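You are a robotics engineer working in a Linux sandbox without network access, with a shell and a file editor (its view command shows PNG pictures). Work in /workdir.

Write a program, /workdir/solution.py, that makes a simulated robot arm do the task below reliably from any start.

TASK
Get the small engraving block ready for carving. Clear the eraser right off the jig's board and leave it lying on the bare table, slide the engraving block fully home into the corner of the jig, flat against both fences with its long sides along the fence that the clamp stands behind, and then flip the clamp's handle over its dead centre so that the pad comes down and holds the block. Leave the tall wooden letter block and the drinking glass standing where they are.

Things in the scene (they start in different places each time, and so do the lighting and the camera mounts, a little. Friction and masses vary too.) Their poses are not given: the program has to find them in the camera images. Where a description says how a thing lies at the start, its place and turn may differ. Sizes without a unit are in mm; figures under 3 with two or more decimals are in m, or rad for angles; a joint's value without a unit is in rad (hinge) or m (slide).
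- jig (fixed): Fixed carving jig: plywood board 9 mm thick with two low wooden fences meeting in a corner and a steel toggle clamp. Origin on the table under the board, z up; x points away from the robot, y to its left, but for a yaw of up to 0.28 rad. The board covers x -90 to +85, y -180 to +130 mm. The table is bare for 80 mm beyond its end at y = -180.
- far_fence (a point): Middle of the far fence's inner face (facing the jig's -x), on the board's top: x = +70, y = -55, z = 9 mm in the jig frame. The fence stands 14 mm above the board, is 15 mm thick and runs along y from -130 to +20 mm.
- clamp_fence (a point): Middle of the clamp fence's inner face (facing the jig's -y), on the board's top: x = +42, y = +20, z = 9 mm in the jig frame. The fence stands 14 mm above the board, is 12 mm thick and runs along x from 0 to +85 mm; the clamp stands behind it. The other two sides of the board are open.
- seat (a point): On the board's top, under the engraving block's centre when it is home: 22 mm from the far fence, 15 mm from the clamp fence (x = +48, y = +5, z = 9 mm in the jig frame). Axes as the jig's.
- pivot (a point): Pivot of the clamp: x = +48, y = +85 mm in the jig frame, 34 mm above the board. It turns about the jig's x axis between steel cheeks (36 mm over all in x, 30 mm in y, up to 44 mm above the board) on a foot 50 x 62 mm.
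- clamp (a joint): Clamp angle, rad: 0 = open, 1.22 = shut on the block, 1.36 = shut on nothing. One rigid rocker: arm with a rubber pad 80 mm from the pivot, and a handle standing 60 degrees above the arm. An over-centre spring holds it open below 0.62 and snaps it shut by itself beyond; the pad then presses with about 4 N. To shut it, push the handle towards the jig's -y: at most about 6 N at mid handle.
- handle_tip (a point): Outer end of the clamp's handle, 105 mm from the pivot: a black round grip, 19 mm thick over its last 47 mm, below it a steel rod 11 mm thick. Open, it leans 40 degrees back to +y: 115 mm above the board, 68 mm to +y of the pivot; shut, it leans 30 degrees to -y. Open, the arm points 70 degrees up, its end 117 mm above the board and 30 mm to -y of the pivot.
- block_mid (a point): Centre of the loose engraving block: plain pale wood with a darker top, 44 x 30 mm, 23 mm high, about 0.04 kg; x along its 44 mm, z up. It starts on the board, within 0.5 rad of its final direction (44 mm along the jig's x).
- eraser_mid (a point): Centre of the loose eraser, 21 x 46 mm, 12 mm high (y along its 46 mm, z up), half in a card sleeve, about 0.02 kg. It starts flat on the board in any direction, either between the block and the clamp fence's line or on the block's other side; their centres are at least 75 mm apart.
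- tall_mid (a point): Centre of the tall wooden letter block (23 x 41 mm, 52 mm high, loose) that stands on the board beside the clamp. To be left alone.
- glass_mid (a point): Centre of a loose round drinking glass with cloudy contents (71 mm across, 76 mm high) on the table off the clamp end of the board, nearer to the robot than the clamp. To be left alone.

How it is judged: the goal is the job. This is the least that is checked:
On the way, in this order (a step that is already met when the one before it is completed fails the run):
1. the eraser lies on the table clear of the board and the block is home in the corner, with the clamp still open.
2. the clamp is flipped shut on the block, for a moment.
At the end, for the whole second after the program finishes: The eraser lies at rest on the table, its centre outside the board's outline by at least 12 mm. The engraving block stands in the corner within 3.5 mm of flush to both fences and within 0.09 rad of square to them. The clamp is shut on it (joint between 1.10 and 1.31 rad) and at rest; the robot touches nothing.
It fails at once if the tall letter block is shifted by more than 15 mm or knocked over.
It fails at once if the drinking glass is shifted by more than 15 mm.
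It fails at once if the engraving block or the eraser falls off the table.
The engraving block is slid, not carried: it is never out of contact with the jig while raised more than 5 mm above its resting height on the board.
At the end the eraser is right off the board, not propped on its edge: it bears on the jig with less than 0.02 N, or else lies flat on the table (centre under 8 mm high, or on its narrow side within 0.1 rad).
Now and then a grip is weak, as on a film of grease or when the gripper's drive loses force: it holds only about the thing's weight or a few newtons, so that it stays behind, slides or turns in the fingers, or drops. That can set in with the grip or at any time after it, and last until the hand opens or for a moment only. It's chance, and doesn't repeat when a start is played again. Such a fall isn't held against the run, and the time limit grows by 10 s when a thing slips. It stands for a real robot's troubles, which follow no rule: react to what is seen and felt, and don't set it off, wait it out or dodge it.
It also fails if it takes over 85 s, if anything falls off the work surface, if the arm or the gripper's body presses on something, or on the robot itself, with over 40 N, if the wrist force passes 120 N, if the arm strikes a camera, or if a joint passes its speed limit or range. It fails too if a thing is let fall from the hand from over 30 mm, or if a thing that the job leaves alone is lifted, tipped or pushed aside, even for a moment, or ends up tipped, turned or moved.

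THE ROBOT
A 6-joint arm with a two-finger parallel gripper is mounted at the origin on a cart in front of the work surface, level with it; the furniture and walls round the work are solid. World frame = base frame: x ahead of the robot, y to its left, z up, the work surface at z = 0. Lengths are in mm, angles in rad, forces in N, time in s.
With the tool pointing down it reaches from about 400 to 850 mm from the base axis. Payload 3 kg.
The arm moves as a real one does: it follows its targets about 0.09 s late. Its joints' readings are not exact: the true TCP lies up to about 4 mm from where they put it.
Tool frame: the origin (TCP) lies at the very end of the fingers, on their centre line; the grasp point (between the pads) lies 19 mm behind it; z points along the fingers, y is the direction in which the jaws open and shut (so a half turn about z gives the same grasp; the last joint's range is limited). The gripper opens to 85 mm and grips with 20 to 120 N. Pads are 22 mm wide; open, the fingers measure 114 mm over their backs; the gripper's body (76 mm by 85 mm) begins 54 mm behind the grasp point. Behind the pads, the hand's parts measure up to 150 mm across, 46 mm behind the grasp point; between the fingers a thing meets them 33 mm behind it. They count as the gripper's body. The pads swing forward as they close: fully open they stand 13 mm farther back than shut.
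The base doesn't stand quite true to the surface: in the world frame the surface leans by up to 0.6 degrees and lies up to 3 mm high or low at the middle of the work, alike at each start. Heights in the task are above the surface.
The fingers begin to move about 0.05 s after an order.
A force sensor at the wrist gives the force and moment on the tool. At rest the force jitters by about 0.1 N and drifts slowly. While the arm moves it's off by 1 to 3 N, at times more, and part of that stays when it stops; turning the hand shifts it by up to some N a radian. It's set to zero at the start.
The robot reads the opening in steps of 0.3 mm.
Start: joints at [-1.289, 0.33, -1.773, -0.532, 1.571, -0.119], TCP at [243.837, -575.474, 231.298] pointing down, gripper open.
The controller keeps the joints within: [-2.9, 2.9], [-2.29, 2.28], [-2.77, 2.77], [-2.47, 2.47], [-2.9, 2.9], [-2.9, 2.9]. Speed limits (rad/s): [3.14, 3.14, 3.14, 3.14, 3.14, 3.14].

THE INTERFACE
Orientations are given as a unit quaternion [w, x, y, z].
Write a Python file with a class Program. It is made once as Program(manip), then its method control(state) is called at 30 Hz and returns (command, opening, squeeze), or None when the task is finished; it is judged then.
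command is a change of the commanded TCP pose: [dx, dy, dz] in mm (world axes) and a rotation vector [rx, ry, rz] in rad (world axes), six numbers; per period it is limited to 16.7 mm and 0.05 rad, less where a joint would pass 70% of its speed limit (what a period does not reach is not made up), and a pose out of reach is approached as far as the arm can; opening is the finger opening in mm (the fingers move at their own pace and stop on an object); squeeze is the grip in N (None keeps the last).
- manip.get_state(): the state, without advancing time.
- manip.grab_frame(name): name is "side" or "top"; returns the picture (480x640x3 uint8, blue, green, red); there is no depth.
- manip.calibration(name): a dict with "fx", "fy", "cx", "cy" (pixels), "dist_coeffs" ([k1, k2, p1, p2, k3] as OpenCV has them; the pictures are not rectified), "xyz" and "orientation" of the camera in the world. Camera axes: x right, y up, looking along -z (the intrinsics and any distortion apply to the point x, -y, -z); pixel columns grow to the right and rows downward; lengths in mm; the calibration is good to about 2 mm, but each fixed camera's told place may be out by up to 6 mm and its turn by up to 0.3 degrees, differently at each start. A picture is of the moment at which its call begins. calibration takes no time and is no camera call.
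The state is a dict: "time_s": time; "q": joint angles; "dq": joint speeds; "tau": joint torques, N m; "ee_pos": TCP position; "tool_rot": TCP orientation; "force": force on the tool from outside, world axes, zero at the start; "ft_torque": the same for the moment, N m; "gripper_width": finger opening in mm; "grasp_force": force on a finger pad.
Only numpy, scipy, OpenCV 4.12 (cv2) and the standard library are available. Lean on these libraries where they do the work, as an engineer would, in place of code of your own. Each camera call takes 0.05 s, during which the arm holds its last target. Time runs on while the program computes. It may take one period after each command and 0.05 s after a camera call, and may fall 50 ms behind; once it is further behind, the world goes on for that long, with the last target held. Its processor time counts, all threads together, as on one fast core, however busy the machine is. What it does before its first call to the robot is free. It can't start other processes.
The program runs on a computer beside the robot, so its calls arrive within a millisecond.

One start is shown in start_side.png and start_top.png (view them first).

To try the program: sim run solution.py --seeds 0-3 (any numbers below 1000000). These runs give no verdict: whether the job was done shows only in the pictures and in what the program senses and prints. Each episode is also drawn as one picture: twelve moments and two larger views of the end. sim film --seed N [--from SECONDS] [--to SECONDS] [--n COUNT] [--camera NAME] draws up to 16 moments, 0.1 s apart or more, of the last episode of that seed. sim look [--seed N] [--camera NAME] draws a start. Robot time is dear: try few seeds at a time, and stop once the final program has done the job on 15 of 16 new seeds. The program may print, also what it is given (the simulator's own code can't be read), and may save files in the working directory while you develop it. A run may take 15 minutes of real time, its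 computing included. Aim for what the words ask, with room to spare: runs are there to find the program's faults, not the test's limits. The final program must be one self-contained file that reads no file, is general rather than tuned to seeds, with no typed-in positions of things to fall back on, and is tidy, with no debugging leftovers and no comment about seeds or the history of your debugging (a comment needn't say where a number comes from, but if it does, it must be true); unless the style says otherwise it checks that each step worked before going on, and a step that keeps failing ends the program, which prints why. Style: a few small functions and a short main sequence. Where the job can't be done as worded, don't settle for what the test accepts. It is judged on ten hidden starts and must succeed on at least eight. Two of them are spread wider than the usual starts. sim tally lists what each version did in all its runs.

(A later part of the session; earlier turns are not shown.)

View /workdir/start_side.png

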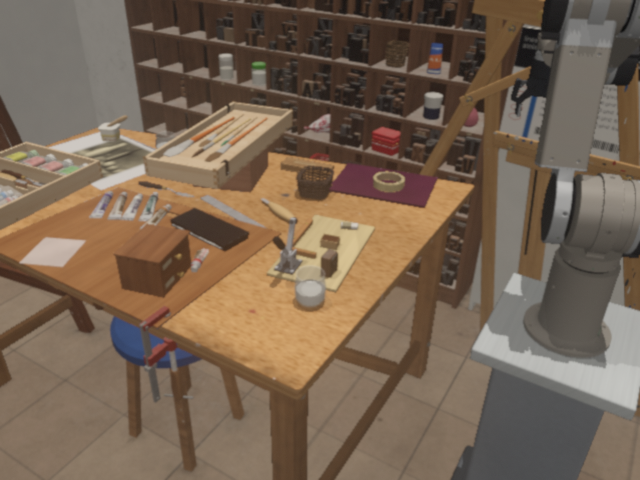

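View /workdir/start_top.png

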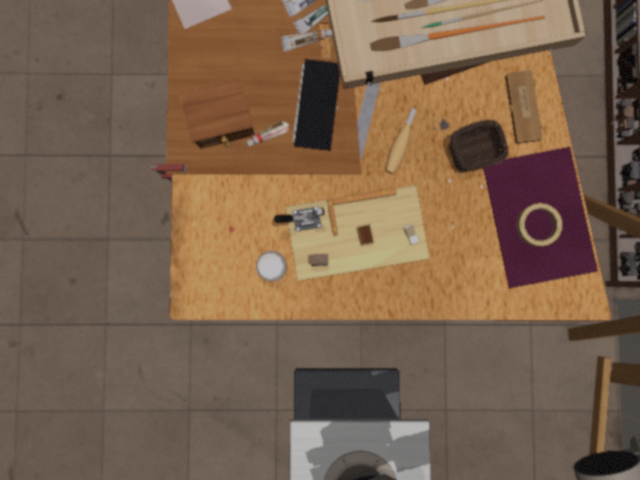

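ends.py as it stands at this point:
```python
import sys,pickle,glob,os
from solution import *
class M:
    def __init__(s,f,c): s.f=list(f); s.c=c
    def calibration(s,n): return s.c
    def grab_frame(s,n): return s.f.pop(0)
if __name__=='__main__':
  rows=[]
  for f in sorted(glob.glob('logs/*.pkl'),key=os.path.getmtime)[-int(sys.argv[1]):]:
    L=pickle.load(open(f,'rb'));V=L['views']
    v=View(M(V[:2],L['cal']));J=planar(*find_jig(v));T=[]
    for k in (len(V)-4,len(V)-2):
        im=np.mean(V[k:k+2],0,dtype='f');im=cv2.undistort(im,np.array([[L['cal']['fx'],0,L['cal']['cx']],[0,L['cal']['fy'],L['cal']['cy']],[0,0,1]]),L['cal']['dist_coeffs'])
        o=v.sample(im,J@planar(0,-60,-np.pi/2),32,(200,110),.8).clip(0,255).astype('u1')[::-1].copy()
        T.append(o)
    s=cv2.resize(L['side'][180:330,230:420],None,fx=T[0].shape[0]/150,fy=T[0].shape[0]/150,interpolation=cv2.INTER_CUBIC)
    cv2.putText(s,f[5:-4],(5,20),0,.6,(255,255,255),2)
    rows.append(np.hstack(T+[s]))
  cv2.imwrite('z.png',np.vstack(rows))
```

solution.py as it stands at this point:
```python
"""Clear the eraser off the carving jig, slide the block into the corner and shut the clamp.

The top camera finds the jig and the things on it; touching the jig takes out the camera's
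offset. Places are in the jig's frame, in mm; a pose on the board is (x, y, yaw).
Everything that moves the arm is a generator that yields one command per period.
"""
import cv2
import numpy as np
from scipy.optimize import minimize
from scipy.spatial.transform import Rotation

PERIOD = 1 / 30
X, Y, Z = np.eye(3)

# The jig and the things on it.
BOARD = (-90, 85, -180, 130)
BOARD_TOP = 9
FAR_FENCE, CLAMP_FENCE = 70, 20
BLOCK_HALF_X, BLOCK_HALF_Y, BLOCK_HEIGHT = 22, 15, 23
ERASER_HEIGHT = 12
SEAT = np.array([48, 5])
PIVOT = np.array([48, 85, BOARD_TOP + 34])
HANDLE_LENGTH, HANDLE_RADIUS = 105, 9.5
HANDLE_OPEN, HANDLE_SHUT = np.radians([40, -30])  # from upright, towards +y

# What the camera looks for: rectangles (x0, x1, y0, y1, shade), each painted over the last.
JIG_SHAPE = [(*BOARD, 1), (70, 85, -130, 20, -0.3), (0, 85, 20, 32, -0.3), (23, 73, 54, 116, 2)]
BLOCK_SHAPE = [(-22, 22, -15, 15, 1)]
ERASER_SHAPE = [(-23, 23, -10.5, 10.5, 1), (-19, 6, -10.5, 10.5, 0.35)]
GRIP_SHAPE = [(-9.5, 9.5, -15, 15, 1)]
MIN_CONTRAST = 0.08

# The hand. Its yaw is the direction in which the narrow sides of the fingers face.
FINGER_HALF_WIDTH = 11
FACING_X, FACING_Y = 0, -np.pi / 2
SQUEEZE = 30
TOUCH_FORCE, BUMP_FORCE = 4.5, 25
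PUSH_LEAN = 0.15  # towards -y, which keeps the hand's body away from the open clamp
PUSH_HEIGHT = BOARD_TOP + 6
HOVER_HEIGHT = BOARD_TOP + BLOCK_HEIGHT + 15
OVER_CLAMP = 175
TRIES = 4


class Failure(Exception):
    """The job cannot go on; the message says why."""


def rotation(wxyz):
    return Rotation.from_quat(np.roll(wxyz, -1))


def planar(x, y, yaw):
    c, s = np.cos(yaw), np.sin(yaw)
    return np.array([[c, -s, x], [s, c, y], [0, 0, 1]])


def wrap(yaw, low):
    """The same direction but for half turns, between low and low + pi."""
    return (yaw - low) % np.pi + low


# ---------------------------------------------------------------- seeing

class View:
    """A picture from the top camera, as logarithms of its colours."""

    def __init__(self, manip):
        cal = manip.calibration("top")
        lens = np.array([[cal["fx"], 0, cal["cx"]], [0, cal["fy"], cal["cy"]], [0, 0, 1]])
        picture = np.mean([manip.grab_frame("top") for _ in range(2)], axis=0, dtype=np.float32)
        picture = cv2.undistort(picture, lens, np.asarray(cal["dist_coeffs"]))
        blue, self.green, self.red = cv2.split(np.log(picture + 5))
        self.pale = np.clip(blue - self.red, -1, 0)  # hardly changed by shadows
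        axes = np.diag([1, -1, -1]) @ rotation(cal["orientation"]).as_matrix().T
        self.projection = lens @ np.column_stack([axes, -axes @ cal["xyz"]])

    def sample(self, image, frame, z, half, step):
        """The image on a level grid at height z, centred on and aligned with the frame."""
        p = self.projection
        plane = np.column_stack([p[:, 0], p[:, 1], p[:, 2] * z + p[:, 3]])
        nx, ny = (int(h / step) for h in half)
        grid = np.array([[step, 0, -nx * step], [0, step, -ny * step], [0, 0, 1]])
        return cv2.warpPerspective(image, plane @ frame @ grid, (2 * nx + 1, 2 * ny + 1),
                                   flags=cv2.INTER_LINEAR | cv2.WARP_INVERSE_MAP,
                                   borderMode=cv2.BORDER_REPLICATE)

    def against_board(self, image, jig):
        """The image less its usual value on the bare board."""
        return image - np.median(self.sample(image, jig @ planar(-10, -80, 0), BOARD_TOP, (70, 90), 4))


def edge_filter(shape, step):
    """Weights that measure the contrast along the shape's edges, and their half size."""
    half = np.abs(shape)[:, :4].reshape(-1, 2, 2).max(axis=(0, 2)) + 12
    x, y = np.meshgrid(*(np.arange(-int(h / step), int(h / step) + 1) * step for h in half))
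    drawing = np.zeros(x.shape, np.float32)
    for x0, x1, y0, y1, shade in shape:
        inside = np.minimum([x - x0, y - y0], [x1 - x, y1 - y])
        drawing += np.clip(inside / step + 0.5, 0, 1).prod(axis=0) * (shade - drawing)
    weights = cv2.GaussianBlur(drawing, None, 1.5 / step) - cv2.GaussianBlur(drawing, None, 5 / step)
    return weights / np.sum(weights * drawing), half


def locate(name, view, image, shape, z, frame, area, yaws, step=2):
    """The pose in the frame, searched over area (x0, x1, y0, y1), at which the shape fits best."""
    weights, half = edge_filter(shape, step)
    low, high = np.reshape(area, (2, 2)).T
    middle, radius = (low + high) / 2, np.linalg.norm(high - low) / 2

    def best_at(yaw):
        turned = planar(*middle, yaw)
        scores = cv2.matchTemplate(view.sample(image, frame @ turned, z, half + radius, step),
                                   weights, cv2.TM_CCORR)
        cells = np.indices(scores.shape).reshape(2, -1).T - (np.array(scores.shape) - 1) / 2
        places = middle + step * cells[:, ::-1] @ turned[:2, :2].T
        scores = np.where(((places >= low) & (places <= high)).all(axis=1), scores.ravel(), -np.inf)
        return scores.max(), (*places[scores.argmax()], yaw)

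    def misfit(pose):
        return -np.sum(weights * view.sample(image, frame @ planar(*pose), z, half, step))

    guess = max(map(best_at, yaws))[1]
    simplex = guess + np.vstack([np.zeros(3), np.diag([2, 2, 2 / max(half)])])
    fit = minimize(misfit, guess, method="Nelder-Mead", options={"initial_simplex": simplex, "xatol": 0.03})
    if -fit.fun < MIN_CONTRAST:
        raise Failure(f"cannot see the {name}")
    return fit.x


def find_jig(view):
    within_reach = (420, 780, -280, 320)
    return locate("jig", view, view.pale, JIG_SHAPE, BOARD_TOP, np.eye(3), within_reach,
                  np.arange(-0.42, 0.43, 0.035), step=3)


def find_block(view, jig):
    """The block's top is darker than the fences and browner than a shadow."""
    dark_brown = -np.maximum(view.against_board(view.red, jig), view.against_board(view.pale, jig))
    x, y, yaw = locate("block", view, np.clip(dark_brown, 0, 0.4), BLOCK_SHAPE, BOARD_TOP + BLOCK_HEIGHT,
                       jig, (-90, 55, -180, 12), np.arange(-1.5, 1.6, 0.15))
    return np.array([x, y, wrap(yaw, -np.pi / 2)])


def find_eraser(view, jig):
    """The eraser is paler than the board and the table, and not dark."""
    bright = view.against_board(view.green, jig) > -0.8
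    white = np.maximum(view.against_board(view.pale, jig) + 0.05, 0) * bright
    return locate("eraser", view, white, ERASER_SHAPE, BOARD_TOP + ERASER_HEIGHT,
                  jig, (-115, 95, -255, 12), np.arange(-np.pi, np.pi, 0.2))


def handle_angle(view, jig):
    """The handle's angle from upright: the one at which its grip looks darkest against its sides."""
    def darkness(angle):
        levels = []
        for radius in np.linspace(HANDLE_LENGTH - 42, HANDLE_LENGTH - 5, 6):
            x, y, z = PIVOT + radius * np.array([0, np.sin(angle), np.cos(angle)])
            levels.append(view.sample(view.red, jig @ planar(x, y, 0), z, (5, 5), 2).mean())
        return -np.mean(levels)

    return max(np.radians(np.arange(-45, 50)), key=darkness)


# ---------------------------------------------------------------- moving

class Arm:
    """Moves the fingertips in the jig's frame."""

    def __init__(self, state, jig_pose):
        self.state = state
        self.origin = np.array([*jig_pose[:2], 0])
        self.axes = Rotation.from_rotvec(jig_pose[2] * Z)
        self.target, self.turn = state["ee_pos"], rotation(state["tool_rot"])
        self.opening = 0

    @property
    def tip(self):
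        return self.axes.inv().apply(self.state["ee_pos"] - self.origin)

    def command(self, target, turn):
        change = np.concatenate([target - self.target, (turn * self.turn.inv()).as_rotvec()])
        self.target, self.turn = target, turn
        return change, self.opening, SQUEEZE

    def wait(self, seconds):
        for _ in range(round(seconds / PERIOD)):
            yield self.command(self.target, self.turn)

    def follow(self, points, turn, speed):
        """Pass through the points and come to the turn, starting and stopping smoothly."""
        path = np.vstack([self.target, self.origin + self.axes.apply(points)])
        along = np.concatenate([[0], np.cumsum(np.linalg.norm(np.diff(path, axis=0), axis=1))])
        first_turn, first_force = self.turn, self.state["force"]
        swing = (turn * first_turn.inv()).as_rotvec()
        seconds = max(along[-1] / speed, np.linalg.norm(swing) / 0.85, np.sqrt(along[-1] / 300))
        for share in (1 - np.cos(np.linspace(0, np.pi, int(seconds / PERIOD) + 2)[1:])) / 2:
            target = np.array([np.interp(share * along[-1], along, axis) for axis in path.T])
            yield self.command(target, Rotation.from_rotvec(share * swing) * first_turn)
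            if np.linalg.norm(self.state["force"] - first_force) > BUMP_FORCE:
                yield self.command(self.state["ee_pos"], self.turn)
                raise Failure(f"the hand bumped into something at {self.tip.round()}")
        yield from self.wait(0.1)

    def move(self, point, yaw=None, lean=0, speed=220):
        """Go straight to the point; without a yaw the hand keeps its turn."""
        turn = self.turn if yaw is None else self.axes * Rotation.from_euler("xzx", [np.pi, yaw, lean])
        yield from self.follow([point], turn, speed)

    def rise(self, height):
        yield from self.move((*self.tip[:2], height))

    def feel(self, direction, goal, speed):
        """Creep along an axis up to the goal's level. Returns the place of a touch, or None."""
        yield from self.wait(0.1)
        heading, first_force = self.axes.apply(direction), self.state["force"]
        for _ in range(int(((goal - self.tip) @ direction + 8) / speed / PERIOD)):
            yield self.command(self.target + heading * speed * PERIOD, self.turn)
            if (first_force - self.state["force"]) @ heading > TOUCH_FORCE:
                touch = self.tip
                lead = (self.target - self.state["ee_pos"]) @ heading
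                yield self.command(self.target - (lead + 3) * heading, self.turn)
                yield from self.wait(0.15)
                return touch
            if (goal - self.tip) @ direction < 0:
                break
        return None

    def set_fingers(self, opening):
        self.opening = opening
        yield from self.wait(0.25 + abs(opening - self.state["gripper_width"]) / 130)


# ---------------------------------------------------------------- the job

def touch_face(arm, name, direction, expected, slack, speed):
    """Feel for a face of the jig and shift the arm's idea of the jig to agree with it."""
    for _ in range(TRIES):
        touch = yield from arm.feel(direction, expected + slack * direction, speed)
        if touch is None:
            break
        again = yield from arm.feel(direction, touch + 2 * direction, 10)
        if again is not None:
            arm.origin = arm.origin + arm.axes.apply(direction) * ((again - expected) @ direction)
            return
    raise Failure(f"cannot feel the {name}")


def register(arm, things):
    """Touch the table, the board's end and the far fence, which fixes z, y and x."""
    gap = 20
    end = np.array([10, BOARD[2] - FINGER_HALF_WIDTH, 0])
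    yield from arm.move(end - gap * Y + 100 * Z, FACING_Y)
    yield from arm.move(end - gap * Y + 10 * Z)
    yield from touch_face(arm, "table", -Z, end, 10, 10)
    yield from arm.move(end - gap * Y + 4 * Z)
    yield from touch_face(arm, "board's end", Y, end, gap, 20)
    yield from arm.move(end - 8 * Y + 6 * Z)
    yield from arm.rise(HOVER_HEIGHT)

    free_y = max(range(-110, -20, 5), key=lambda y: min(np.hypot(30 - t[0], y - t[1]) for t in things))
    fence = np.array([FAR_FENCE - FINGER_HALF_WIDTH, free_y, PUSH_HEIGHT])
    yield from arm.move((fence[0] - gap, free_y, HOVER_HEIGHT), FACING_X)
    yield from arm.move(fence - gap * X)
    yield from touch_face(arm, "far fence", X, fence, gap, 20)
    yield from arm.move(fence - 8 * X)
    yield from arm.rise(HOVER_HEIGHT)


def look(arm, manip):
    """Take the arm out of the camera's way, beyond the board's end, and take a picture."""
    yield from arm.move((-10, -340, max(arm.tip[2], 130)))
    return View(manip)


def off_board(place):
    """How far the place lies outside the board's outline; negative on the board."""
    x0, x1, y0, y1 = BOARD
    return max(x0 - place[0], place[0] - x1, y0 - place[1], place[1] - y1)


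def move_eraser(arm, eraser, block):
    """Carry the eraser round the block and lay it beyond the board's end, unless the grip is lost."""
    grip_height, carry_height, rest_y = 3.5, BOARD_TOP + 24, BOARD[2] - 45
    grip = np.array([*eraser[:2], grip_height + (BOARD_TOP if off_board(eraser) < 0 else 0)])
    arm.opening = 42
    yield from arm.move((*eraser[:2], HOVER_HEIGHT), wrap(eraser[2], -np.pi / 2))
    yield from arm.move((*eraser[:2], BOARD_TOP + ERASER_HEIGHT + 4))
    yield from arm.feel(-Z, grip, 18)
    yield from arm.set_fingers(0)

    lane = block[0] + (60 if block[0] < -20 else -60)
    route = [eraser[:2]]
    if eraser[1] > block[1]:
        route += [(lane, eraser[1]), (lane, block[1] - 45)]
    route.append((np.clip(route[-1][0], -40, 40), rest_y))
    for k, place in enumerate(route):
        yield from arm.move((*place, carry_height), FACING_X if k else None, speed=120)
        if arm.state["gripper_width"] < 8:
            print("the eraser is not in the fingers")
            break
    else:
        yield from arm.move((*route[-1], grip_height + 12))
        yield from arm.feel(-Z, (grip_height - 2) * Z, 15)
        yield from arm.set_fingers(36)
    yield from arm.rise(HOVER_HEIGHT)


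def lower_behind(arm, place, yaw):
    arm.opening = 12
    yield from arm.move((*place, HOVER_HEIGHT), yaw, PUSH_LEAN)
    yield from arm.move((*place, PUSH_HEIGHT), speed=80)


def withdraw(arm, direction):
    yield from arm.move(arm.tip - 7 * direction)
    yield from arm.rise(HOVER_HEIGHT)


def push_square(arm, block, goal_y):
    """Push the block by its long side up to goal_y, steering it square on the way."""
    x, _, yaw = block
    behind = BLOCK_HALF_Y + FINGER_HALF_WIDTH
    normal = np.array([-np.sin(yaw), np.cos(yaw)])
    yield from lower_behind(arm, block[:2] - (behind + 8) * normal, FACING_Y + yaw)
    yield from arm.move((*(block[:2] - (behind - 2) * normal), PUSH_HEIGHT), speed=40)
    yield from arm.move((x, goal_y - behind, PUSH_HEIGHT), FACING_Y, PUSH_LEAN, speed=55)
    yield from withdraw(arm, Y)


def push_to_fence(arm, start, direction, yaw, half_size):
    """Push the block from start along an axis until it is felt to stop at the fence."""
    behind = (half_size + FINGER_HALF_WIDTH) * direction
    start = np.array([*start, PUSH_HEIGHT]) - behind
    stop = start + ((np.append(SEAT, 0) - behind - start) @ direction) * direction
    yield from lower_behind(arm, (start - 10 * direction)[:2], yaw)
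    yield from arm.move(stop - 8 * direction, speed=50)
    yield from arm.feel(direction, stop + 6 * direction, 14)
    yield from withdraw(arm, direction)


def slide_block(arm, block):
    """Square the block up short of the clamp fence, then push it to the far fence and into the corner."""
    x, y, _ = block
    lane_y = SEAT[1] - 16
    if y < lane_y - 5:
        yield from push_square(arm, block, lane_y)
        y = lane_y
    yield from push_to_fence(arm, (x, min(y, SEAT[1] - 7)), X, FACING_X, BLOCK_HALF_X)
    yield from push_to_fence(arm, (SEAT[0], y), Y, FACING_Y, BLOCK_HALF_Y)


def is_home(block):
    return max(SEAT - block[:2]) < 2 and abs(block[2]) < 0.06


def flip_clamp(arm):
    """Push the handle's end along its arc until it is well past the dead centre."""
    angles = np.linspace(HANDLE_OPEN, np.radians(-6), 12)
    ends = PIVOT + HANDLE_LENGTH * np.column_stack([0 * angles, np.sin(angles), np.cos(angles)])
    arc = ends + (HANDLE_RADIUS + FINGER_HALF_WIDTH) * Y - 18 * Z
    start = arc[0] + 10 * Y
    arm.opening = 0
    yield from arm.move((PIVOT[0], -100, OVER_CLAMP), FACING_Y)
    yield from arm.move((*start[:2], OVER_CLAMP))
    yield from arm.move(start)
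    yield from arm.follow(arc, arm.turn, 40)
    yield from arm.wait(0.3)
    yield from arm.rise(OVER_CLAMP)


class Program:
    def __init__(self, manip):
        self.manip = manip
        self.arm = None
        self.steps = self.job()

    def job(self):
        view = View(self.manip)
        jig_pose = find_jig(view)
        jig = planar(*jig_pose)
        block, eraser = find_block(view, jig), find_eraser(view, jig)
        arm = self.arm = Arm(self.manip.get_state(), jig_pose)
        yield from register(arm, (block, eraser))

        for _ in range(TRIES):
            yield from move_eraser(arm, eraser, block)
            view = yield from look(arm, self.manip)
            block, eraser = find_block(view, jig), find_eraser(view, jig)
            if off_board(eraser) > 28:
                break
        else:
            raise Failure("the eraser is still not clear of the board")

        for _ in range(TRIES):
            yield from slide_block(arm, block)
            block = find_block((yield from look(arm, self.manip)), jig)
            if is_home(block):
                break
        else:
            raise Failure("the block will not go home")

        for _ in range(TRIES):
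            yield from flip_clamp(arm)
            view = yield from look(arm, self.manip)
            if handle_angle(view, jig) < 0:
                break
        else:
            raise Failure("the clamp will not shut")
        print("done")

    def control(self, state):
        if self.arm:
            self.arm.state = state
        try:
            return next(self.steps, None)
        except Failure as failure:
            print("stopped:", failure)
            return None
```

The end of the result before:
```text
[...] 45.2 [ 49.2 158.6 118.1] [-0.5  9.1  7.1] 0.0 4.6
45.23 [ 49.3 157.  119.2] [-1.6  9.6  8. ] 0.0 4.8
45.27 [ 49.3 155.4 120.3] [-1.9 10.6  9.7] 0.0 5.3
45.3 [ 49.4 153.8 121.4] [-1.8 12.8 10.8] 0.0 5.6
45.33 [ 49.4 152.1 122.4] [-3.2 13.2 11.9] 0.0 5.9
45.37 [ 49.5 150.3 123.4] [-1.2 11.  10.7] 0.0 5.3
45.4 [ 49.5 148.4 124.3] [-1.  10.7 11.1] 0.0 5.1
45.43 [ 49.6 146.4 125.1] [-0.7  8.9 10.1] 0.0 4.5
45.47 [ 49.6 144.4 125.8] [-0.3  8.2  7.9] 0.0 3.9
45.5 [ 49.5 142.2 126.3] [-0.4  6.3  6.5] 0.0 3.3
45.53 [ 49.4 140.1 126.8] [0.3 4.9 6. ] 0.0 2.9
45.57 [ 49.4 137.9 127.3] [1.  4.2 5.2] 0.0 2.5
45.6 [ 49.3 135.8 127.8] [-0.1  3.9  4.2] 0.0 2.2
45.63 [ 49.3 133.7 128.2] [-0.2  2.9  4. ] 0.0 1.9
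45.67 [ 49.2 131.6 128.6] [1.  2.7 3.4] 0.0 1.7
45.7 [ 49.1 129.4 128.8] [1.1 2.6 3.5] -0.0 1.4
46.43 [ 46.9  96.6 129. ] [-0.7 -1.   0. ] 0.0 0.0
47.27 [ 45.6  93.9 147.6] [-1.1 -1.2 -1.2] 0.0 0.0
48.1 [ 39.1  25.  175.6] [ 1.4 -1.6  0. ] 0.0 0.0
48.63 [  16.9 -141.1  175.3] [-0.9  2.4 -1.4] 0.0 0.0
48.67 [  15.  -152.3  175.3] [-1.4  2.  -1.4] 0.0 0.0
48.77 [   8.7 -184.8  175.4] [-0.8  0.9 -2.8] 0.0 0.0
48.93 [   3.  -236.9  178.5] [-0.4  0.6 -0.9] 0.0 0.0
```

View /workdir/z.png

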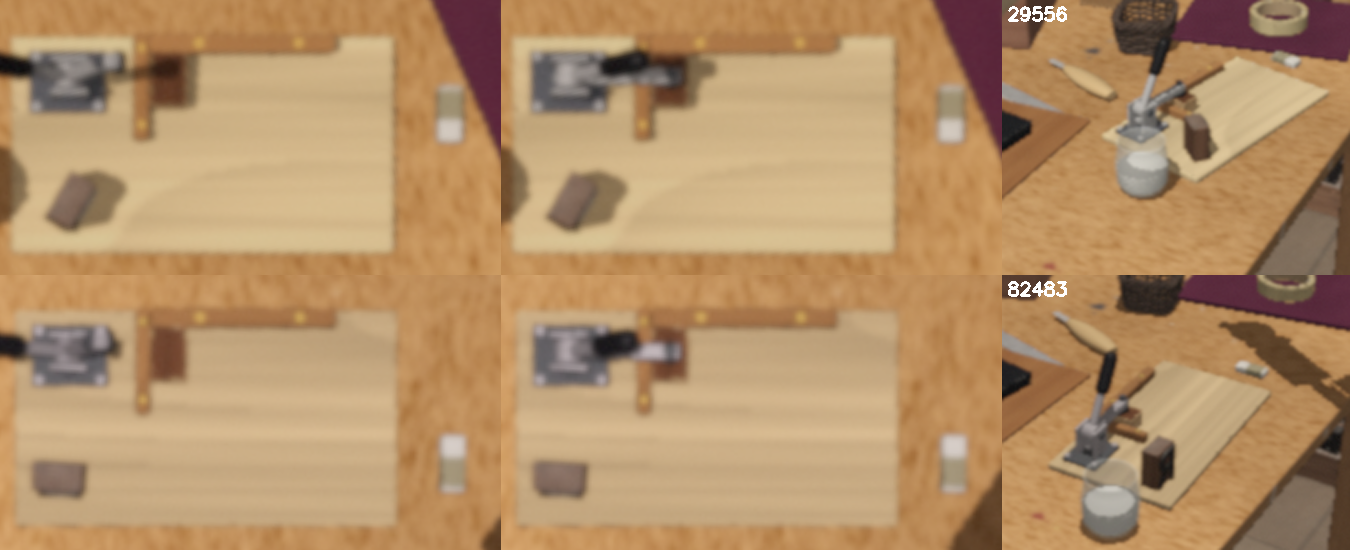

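```bash
cd /workdir; python3 - <<'E'
s=open('solution.py').read()
def rep(a,b):
    global s
    assert s.count(a)==1,a
    s=s.replace(a,b)
rep('''GRIP_SHAPE = [(-9.5, 9.5, -15, 15, 1)]
''','')
rep('TOUCH_FORCE, BUMP_FORCE = 4.5, 25','TOUCH_FORCE, BUMP_FORCE = 5, 30')
rep('first_turn, first_force = self.turn, self.state["force"]','first_turn, first_force = self.turn, np.linalg.norm(self.state["force"])')
rep('np.linalg.norm(self.state["force"] - first_force) > BUMP_FORCE','np.linalg.norm(self.state["force"]) > first_force + BUMP_FORCE')
rep('(lead + 3)','(lead + 4)')
a=s.index('    for _ in range(TRIES):\n        touch =');b=s.index('def register')
s=s[:a]+'''    touch = yield from arm.feel(direction, expected + slack * direction, speed)
    if touch is None:
        raise Failure(f"cannot feel the {name}")
    arm.origin = arm.origin + arm.axes.apply(direction) * ((touch - expected) @ direction)


'''+s[b:]
rep('end, gap, 20)','end, gap, 16)');rep('fence, gap, 20)','fence, gap, 16)')
rep('(-10, -340,','(-10, -295,')
rep('3.5, BOARD_TOP + 24, BOARD[2] - 45','4.5, BOARD_TOP + 24, BOARD[2] - 37')
rep('-40, 40), rest_y','-60, 40), rest_y')
rep('''        yield from arm.move((*route[-1], grip_height + 12))
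        yield from arm.feel(-Z, (grip_height - 2) * Z, 15)
        yield from arm.set_fingers(36)''','''        yield from arm.feel(-Z, 2 * Z, 18)
        yield from arm.set_fingers(30)''')
a=s.index('    """Push the handle\'s end');b=s.index('class Program')
s=s[:a]+'''    """Push the handle's rounded end along its arc until it is well past the dead centre.

    The fingers climb a little faster than the handle's end, so that their friction helps it over.
    """
    angles = np.linspace(HANDLE_OPEN + np.radians(9), np.radians(-7), 12)
    ends = PIVOT + np.outer(np.sin(angles), Y) * GRIP_END + np.outer(np.cos(angles), Z) * GRIP_END
    arc = ends + (GRIP_RADIUS + FINGER_HALF_WIDTH) * Y - np.outer(np.linspace(18, 5, len(angles)), Z)
    arm.opening = 0
    yield from arm.move((PIVOT[0], -100, OVER_CLAMP), FACING_Y)
    yield from arm.move((*arc[0, :2], OVER_CLAMP))
    yield from arm.move(arc[0])
    yield from arm.follow(arc[1:], arm.turn, 45)
    yield from arm.wait(0.3)
    yield from arm.rise(OVER_CLAMP)


'''+s[b:]
rep('HANDLE_LENGTH, HANDLE_RADIUS = 105, 9.5','HANDLE_LENGTH, GRIP_RADIUS = 105, 9.5\nGRIP_END = HANDLE_LENGTH - GRIP_RADIUS  # from the pivot to the centre of the rounded end')
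open('solution.py','w').write(s)
E
cat solution.py tail.py > dev.py; sim run dev.py --seeds 6,11,16,17 | grep -v drawn
cat > ph.py <<'E'
import pickle,numpy as np,glob,os,sys
np.set_printoptions(precision=1,suppress=True,linewidth=200)
for f in sorted(glob.glob('logs/*.pkl'),key=os.path.getmtime)[-int(sys.argv[1]):]:
  L=pickle.load(open(f,'rb'));print(f);ev=[]
  for s,t,_ in L['st']+[({'force':np.zeros(3)},0,0)]:
    if np.linalg.norm(s['force'])>5: ev.append((np.linalg.norm(s['force']),s['time_s'],t,s['force'],s['gripper_width']))
    elif ev:
      e=max(ev,key=lambda e:e[0]);print('   t%.1f n%d F%.0f'%(e[1],len(ev),e[0]),e[2],e[3],round(e[4]));ev=[]
E
python3 ph.py 4; python3 ends.py 4
```

View /workdir/z.png

```text
seed 6: ran (44.39 s, 0.24 s of it while the program computed)
  peaks (forces smoothed over 0.04 s; joint_speed as a share of its limit): {'wrist_N': 25.76, 'joint_speed': 0.49}
  printed:
     see jig [561.76 -24.72  -0.07]
     see block [  7.3  -40.85  -0.18]
     see eraser [ -11.32 -147.48   -0.47]
     feel 4.6 [-0. -0. -1.] [   9.1  -210.95   -0.13]
     feel 6.4 [0. 1. 0.] [   9.91 -190.73    4.63]
     feel 11.0 [1. 0. 0.] [  57.89 -100.11   15.46]
     feel 13.6 [-0. -0. -1.] ('none', array([ -11.48, -147.7 ,   13.09]))
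     feel 17.4 [-0. -0. -1.] [ -11.36 -217.58    2.71]
     see block [  7.35 -40.87  -0.18]
     see eraser [ -11.22 -215.56    0.02]
     feel 27.9 [1. 0. 0.] [ 15.52 -11.22  15.45]
     feel 32.6 [0. 1. 0.] [ 47.99 -20.42  15.53]
     see block [46.27  6.58 -0.01]
     handle -28.0
    done
     log 10845 q3min -2.27 q6 -0.59 1.76 enderr [-0.31 -0.24  1.3 ]
seed 11: ran (48.73 s, 0.22 s of it while the program computed)
  peaks (forces smoothed over 0.04 s; joint_speed as a share of its limit): {'wrist_N': 23.71, 'joint_speed': 0.48}
  printed:
     see jig [550.69 -27.99  -0.26]
     see block [-46.94 -35.55  -0.38]
     see eraser [   5.77 -136.58   -1.54]
     feel 4.5 [-0. -0. -1.] [  10.2  -210.91   -0.45]
     feel 6.3 [0. 1. 0.] [   9.94 -189.74    4.47]
     feel 11.6 [1. 0. 0.] [ 67.47 -60.14  15.43]
     feel 15.5 [-0. -0. -1.] ('none', array([   5.7 , -136.75,   13.11]))
     feel 20.4 [-0. -0. -1.] [   5.86 -217.44    2.68]
     see block [-46.85 -35.5   -0.38]
     see eraser [   6.6  -214.05   -0.01]
     feel 32.3 [1. 0. 0.] [ 15.17 -11.28  15.48]
     feel 37.0 [0. 1. 0.] [ 48.12 -20.41  15.53]
     see block [48.04  7.26 -0.01]
     handle -29.000000000000004
    done
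     log 44728 q3min -2.48 q6 -0.45 1.92 enderr [-0.03 -0.46  1.93]
seed 16: ran (49.87 s, 0.12 s of it while the program computed)
  peaks (forces smoothed over 0.04 s; joint_speed as a share of its limit): {'wrist_N': 28.75, 'joint_speed': 0.46}
  printed:
     see jig [517.79  72.7   -0.09]
     see block [ -53.39 -132.51    0.36]
     see eraser [-15.55 -54.62  -0.92]
     feel 4.8 [-0. -0. -1.] [  10.13 -211.38   -0.46]
     feel 6.8 [0. 1. 0.] [  10.08 -187.84    4.8 ]
     feel 11.8 [1. 0. 0.] [  62.25 -110.11   15.53]
     feel 14.9 [-0. -0. -1.] ('none', array([-15.69, -54.79,  13.14]))
     feel 20.7 [-0. -0. -1.] [   6.73 -217.63    2.89]
     see block [ -53.54 -132.51    0.36]
     see eraser [   7.18 -215.73   -0.03]
     feel 33.5 [1. 0. 0.] [ 15.35 -10.81  15.45]
     feel 38.1 [0. 1. 0.] [ 48.06 -20.35  15.51]
     see block [46.03  5.28  0.01]
     handle -27.0
    done
     log 7480 q3min -2.61 q6 -0.48 1.94 enderr [-0.35 -0.22  1.52]
seed 17: ran (47.57 s, 0.25 s of it while the program computed)
  peaks (forces smoothed over 0.04 s; joint_speed as a share of its limit): {'wrist_N': 22.85, 'joint_speed': 0.51}
  printed:
     see jig [514.66 115.25  -0.07]
     see block [-42.13 -47.34   0.11]
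     see eraser [  -7.35 -149.47   -1.25]
     feel 5.0 [-0. -0. -1.] [  10.12 -211.35   -0.49]
     feel 6.5 [0. 1. 0.] [   9.47 -195.78    4.03]
     feel 11.6 [1. 0. 0.] [ 65.99 -80.13  15.54]
     feel 15.2 [-0. -0. -1.] ('none', array([  -7.49, -149.89,   13.14]))
     feel 19.8 [-0. -0. -1.] [  -7.23 -217.23    2.74]
     see block [-41.94 -47.17   0.11]
     see eraser [  -6.96 -215.27    0.02]
     feel 31.1 [1. 0. 0.] [ 15.2  -11.44  15.52]
     feel 35.8 [0. 1. 0.] [ 48.09 -20.28  15.53]
     see block [47.96  6.9   0.01]
     handle -27.0
    done
     log 42427 q3min -2.56 q6 -0.43 1.98 enderr [-1.06  0.17  0.92]
4 run
logs/10845.pkl
   t4.4 n3 F22 [   9.2 -211.    -0.2] [-11.1   7.4  17.4] 0
   t6.2 n8 F9 [   9.9 -190.7    4.7] [ 2.2 -7.4 -3.6] 0
   t10.9 n3 F29 [  58.  -100.1   15.3] [-22.5   1.9  18.3] 0
   t13.9 n1 F6 [ -11.3 -147.8   11.8] [-2.4  0.7  5.6] 19
   t17.2 n2 F23 [ -11.1 -217.7    2.7] [-11.8   5.3  18.7] 19
   t27.8 n3 F31 [ 15.6 -11.2  15.3] [-23.4   0.6  21. ] 12
   t32.5 n4 F9 [ 48.  -20.3  15.6] [-1.9 -8.6  0.4] 12
   t38.8 n1 F5 [ 47.9 157.2 109.8] [-0.9  4.9  1.7] 0
   t39.0 n2 F5 [ 47.9 145.6 117.6] [-2.4  4.5 -0.6] 0
logs/42427.pkl
   t4.9 n2 F23 [  10.2 -211.4   -0.5] [-14.    4.8  17.9] 0
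   t6.3 n3 F6 [   9.4 -195.8    4.1] [ 1.3 -6.2 -0.4] 0
   t11.5 n3 F20 [ 66.1 -80.1  15.3] [-14.8   0.9  14.1] 0
   t15.4 n1 F8 [  -7.3 -149.9   11.8] [-3.   1.2  6.9] 19
   t19.7 n2 F32 [  -7.  -217.3    2.7] [-17.5   5.7  26.1] 19
   t31.0 n3 F26 [ 15.2 -11.4  15.4] [-18.6  -1.1  18.3] 12
   t35.7 n3 F7 [ 48.1 -20.3  15.5] [-2.9 -5.6  3.3] 12
   t42.0 n12 F6 [ 47.7 160.8 107.2] [-2.1  5.5 -0.2] 0
logs/7480.pkl
   t4.7 n2 F25 [  10.2 -211.4   -0.5] [-15.4   5.4  19.4] 0
   t6.7 n3 F7 [  10.1 -187.8    4.8] [-0.3 -6.6 -1.8] 0
   t11.6 n3 F21 [  62.3 -110.1   15.3] [-15.6   1.   14.3] 0
   t15.1 n1 F8 [-15.5 -54.8  11.8] [-3.5  0.4  6.9] 19
   t20.6 n2 F32 [   7.  -217.7    2.9] [-16.    5.7  27.6] 19
   t33.3 n3 F33 [ 15.4 -10.8  15.4] [-23.5  -1.1  23. ] 12
   t38.0 n3 F6 [ 48.1 -20.3  15.5] [-2.7 -5.4  1.9] 12
   t44.4 n5 F6 [ 47.8 155.5 111.3] [-3.8  4.3  0.7] 0
logs/44728.pkl
   t4.4 n2 F27 [  10.3 -210.9   -0.5] [-15.4   8.6  21. ] 0
   t6.2 n1 F5 [   9.9 -189.7    4.5] [-1.7 -4.9 -0.6] 0
   t11.5 n3 F28 [ 67.6 -60.1  15.3] [-20.9   4.1  18.6] 0
   t15.7 n1 F6 [   5.9 -136.8   11.8] [-2.1  1.2  5.8] 19
   t20.3 n2 F23 [   6.1 -217.5    2.6] [-10.7   6.   19.1] 19
   t32.2 n3 F28 [ 15.2 -11.3  15.4] [-20.3   2.4  19.3] 12
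   t36.9 n3 F7 [ 48.1 -20.4  15.5] [-3.9 -5.7  2.5] 12
   t43.2 n6 F6 [ 47.9 157.4 109.9] [-1.2  5.7  0.6] 0
   t43.3 n2 F6 [ 47.9 151.9 113.9] [-2.5  4.7  1.7] 0
   t43.4 n1 F5 [ 47.9 143.9 118.8] [-3.6  4.1 -0.5] 0
```

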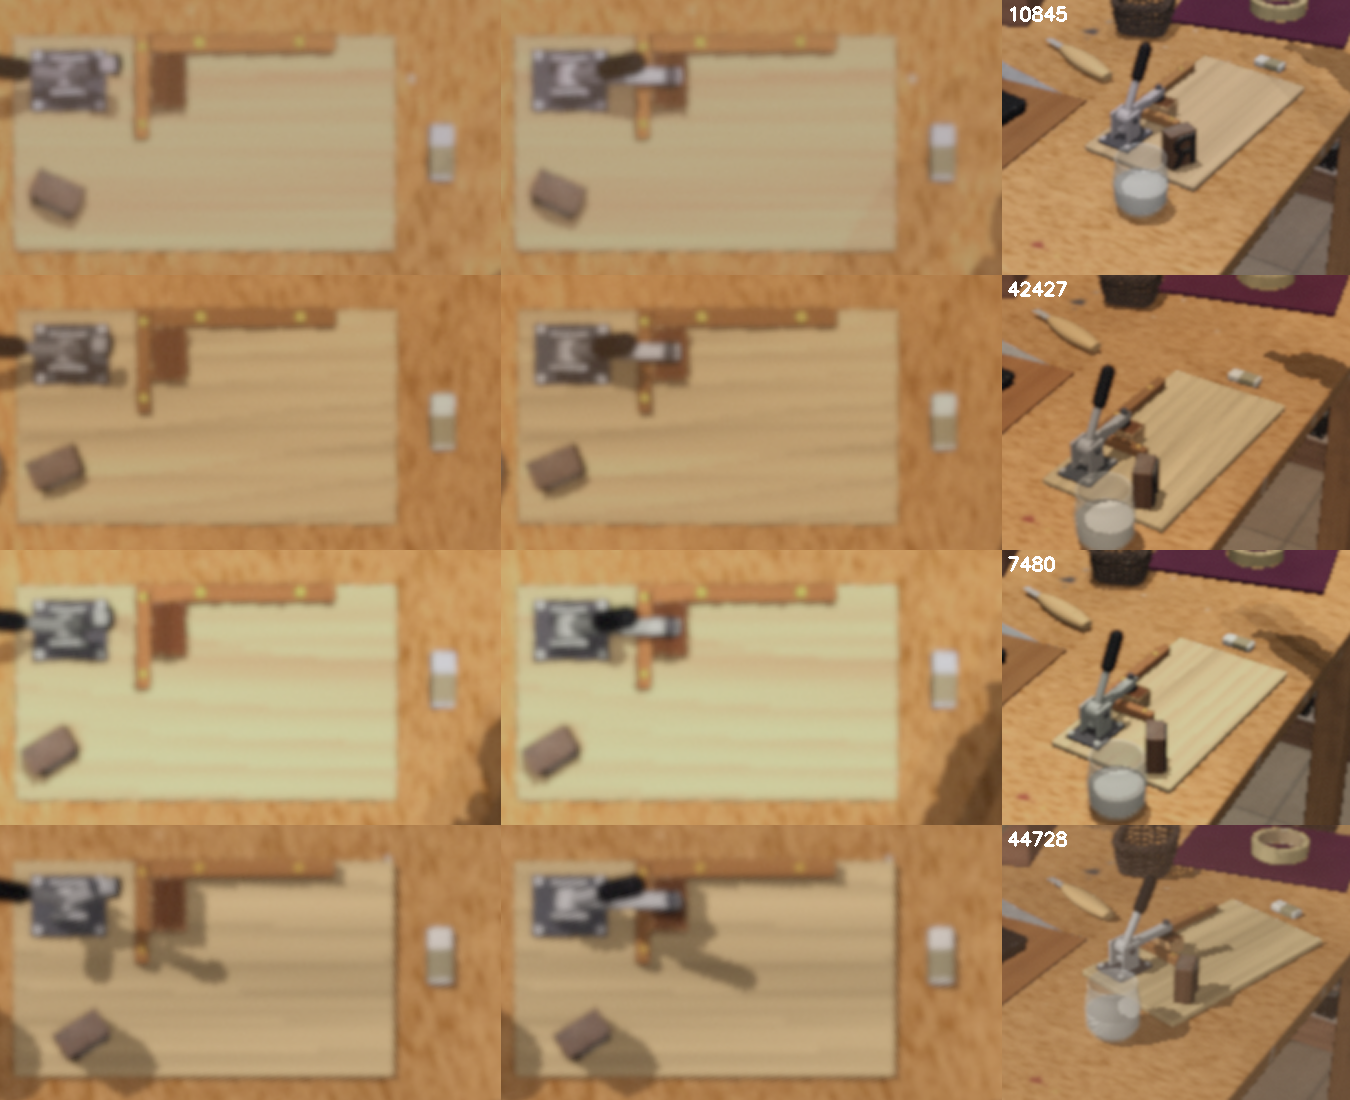

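```bash
cd /workdir; cat > gap.py <<'E'
from ends import *
np.set_printoptions(precision=2,suppress=True)
def edge(v,F,n,z=32):
    p=v.sample(v.pale,F,z,(7,n),.25).mean(0)
    lo,hi=p[:6].mean(),p[-6:].mean()
    return (((p-hi)/(lo-hi)).sum()-.5)*.25-7
for f in sorted(glob.glob('logs/*.pkl'),key=os.path.getmtime)[-int(sys.argv[1]):]:
    L=pickle.load(open(f,'rb'));V=L['views']
    v=View(M(V[:2],L['cal']));J=planar(*find_jig(v));b=find_block(v,J);B=J@planar(*b)
    ref=np.array([edge(v,B@planar(-22,0,0),8),edge(v,B@planar(0,-15,np.pi/2),14)])
    out=[]
    for k in(-4,-2):
      w=View(M(V[k:][:2],L['cal']))
      out.append(np.array([edge(w,J@planar(26,2,0),6),edge(w,J@planar(33,-10,np.pi/2),2),edge(w,J@planar(60,-10,np.pi/2),2)]))
    print(f,'free',ref,'home',out[0],'clamped',out[1],find_block(View(M(V[-4:-2],L['cal'])),J))
E
python3 gap.py 6
python3 - <<'E'
import sys; sys.path.insert(0,'/workdir')
from ends import *
print([round(np.degrees(handle_angle(v:=View(M(d['top'],d['top_cal'])),planar(*find_jig(v))))) for d in (pickle.load(open(f,'rb')) for f in sorted(glob.glob('/workdir/data/*')))])
E
```

```text
logs/29556.pkl free [1.08 0.92] home [0.24 1.51 1.42] clamped [-0.1   1.38  1.61] [47.53  7.73 -0.  ]
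logs/82483.pkl free [1.75 1.6 ] home [0.87 2.32 2.24] clamped [0.84 2.12 1.69] [48.29  6.96 -0.01]
logs/10845.pkl free [0.55 0.98] home [-1.52  2.31  2.49] clamped [-1.68  2.12  1.84] [46.27  6.58 -0.01]
logs/42427.pkl free [1.28 1.51] home [-0.23  0.71  0.82] clamped [-0.09  0.78  0.49] [47.96  6.9   0.01]
logs/7480.pkl free [1.64 0.93] home [-0.77  1.46  1.7 ] clamped [-0.56  1.58  1.37] [46.03  5.28  0.01]
logs/44728.pkl free [1.63 1.73] home [-0.07  2.06  1.91] clamped [-0.26  2.31  1.48] [48.04  7.26 -0.01]
[39, 38, 39, 38, 37, 38, 39, 38, 38, 39, 38, 38, 37, 38, 36, 38, 38, 37, 35, 38]
```

```bash
cd /workdir; python3 - <<'E'
s=open('solution.py').read()
def rep(a,b):
    global s
    assert s.count(a)==1,a
    s=s.replace(a,b)
rep('''def handle_angle(view, jig):
    """The handle's angle from upright: the one at which its grip looks darkest against its sides."""
    def darkness(angle):
        levels = []
        for radius in np.linspace(HANDLE_LENGTH - 42, HANDLE_LENGTH - 5, 6):
            x, y, z = PIVOT + radius * np.array([0, np.sin(angle), np.cos(angle)])
            levels.append(view.sample(view.red, jig @ planar(x, y, 0), z, (5, 5), 2).mean())
        return -np.mean(levels)

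    return max(np.radians(np.arange(-45, 50)), key=darkness)
''','''def fence_gaps(view, jig):
    """The block's gap to the far fence and, at both its ends, to the clamp fence.

    They are read off its two free edges; where there is no edge the gap is infinite.
    """
    reach, step, pale_rim = 7, 0.25, 1.3
    near_x, near_y = SEAT - (BLOCK_HALF_X, BLOCK_HALF_Y)
    gaps = []
    for crossing in ((near_x, 3, 0), (SEAT[0] - 14, near_y, np.pi / 2), (SEAT[0] + 13, near_y, np.pi / 2)):
        profile = view.sample(view.pale, jig @ planar(*crossing), BOARD_TOP + BLOCK_HEIGHT,
                              (reach, 3), step).mean(axis=0)
        board, block = profile[:6].mean(), profile[-6:].mean()
        if board - block < MIN_CONTRAST:
            gaps.append(np.inf)
        else:
            gaps.append(np.mean((board - profile) / (board - block)) * 2 * reach - reach + pale_rim)
    return np.array(gaps)


def is_home(view, jig):
    return np.abs(fence_gaps(view, jig)).max() < 2.2


def on_handle(angle, radius):
    return PIVOT + radius * np.array([0, np.sin(angle), np.cos(angle)])


def handle_angle(view, jig):
    """The handle's angle from upright: the one at which the place of its black grip is darkest."""
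    def brightness(angle):
        grip = (on_handle(angle, radius) for radius in np.linspace(HANDLE_LENGTH - 42, HANDLE_LENGTH - 5, 6))
        return np.mean([view.sample(view.red, jig @ planar(x, y, 0), z, (5, 5), 2) for x, y, z in grip])

    return min(np.radians(np.arange(-45, 50)), key=brightness)
''')
rep('''def is_home(block):
    return max(SEAT - block[:2]) < 2 and abs(block[2]) < 0.06


''','')
rep('''    ends = PIVOT + np.outer(np.sin(angles), Y) * GRIP_END + np.outer(np.cos(angles), Z) * GRIP_END
''','''    ends = np.array([on_handle(angle, HANDLE_LENGTH - GRIP_RADIUS) for angle in angles])
''')
rep('\nGRIP_END = HANDLE_LENGTH - GRIP_RADIUS  # from the pivot to the centre of the rounded end','')
a=s.index('def push_to_fence');b=s.index('def slide_block')
s=s[:a]+'''def push_to_fence(arm, block_place, direction, yaw, half_size):
    """Push the block along an axis until it is felt to stop at the fence.

    The last stretch slants towards the corner, which keeps the block against the other fence.
    """
    behind = (half_size + FINGER_HALF_WIDTH) * direction
    slant = direction + 0.2 * (X + Y - direction)
    slant /= np.linalg.norm(slant)
    start = np.array([*block_place, PUSH_HEIGHT])
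    travel = (SEAT - block_place) @ direction[:2]
    stop = start + travel * direction - behind
    yield from lower_behind(arm, stop + min(-travel - 10, -20) * direction - 3 * (X + Y - direction), yaw)
    yield from arm.move(stop - 17 * slant, speed=50)
    yield from arm.feel(slant, stop + 6 * slant, 14)
    yield from withdraw(arm, direction)


'''+s[b:]
rep('''    yield from arm.move((*place, HOVER_HEIGHT), yaw, PUSH_LEAN)
    yield from arm.move((*place, PUSH_HEIGHT), speed=80)''','''    yield from arm.move((*place[:2], HOVER_HEIGHT), yaw, PUSH_LEAN)
    yield from arm.move((*place[:2], PUSH_HEIGHT), speed=80)''')
rep('Creep along an axis up to the goal\'s level.','Creep in the direction until level with the goal.')
rep('''            block = find_block((yield from look(arm, self.manip)), jig)
            if is_home(block):
                break
''','''            view = yield from look(arm, self.manip)
            if is_home(view, jig):
                break
            block = find_block(view, jig)
''')
open('solution.py','w').write(s)
E
sed -n '/^def push_to_fence/,/^def flip/p' solution.py
```

```text
def push_to_fence(arm, block_place, direction, yaw, half_size):
    """Push the block along an axis until it is felt to stop at the fence.

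    The last stretch slants towards the corner, which keeps the block against the other fence.
    """
    behind = (half_size + FINGER_HALF_WIDTH) * direction
    slant = direction + 0.2 * (X + Y - direction)
    slant /= np.linalg.norm(slant)
    start = np.array([*block_place, PUSH_HEIGHT])
    travel = (SEAT - block_place) @ direction[:2]
    stop = start + travel * direction - behind
    yield from lower_behind(arm, stop + min(-travel - 10, -20) * direction - 3 * (X + Y - direction), yaw)
    yield from arm.move(stop - 17 * slant, speed=50)
    yield from arm.feel(slant, stop + 6 * slant, 14)
    yield from withdraw(arm, direction)


def slide_block(arm, block):
    """Square the block up short of the clamp fence, then push it to the far fence and into the corner."""
    x, y, _ = block
    lane_y = SEAT[1] - 16
    if y < lane_y - 5:
        yield from push_square(arm, block, lane_y)
        y = lane_y
    yield from push_to_fence(arm, (x, min(y, SEAT[1] - 7)), X, FACING_X, BLOCK_HALF_X)
    yield from push_to_fence(arm, (SEAT[0], y), Y, FACING_Y, BLOCK_HALF_Y)


def flip_clamp(arm):
```

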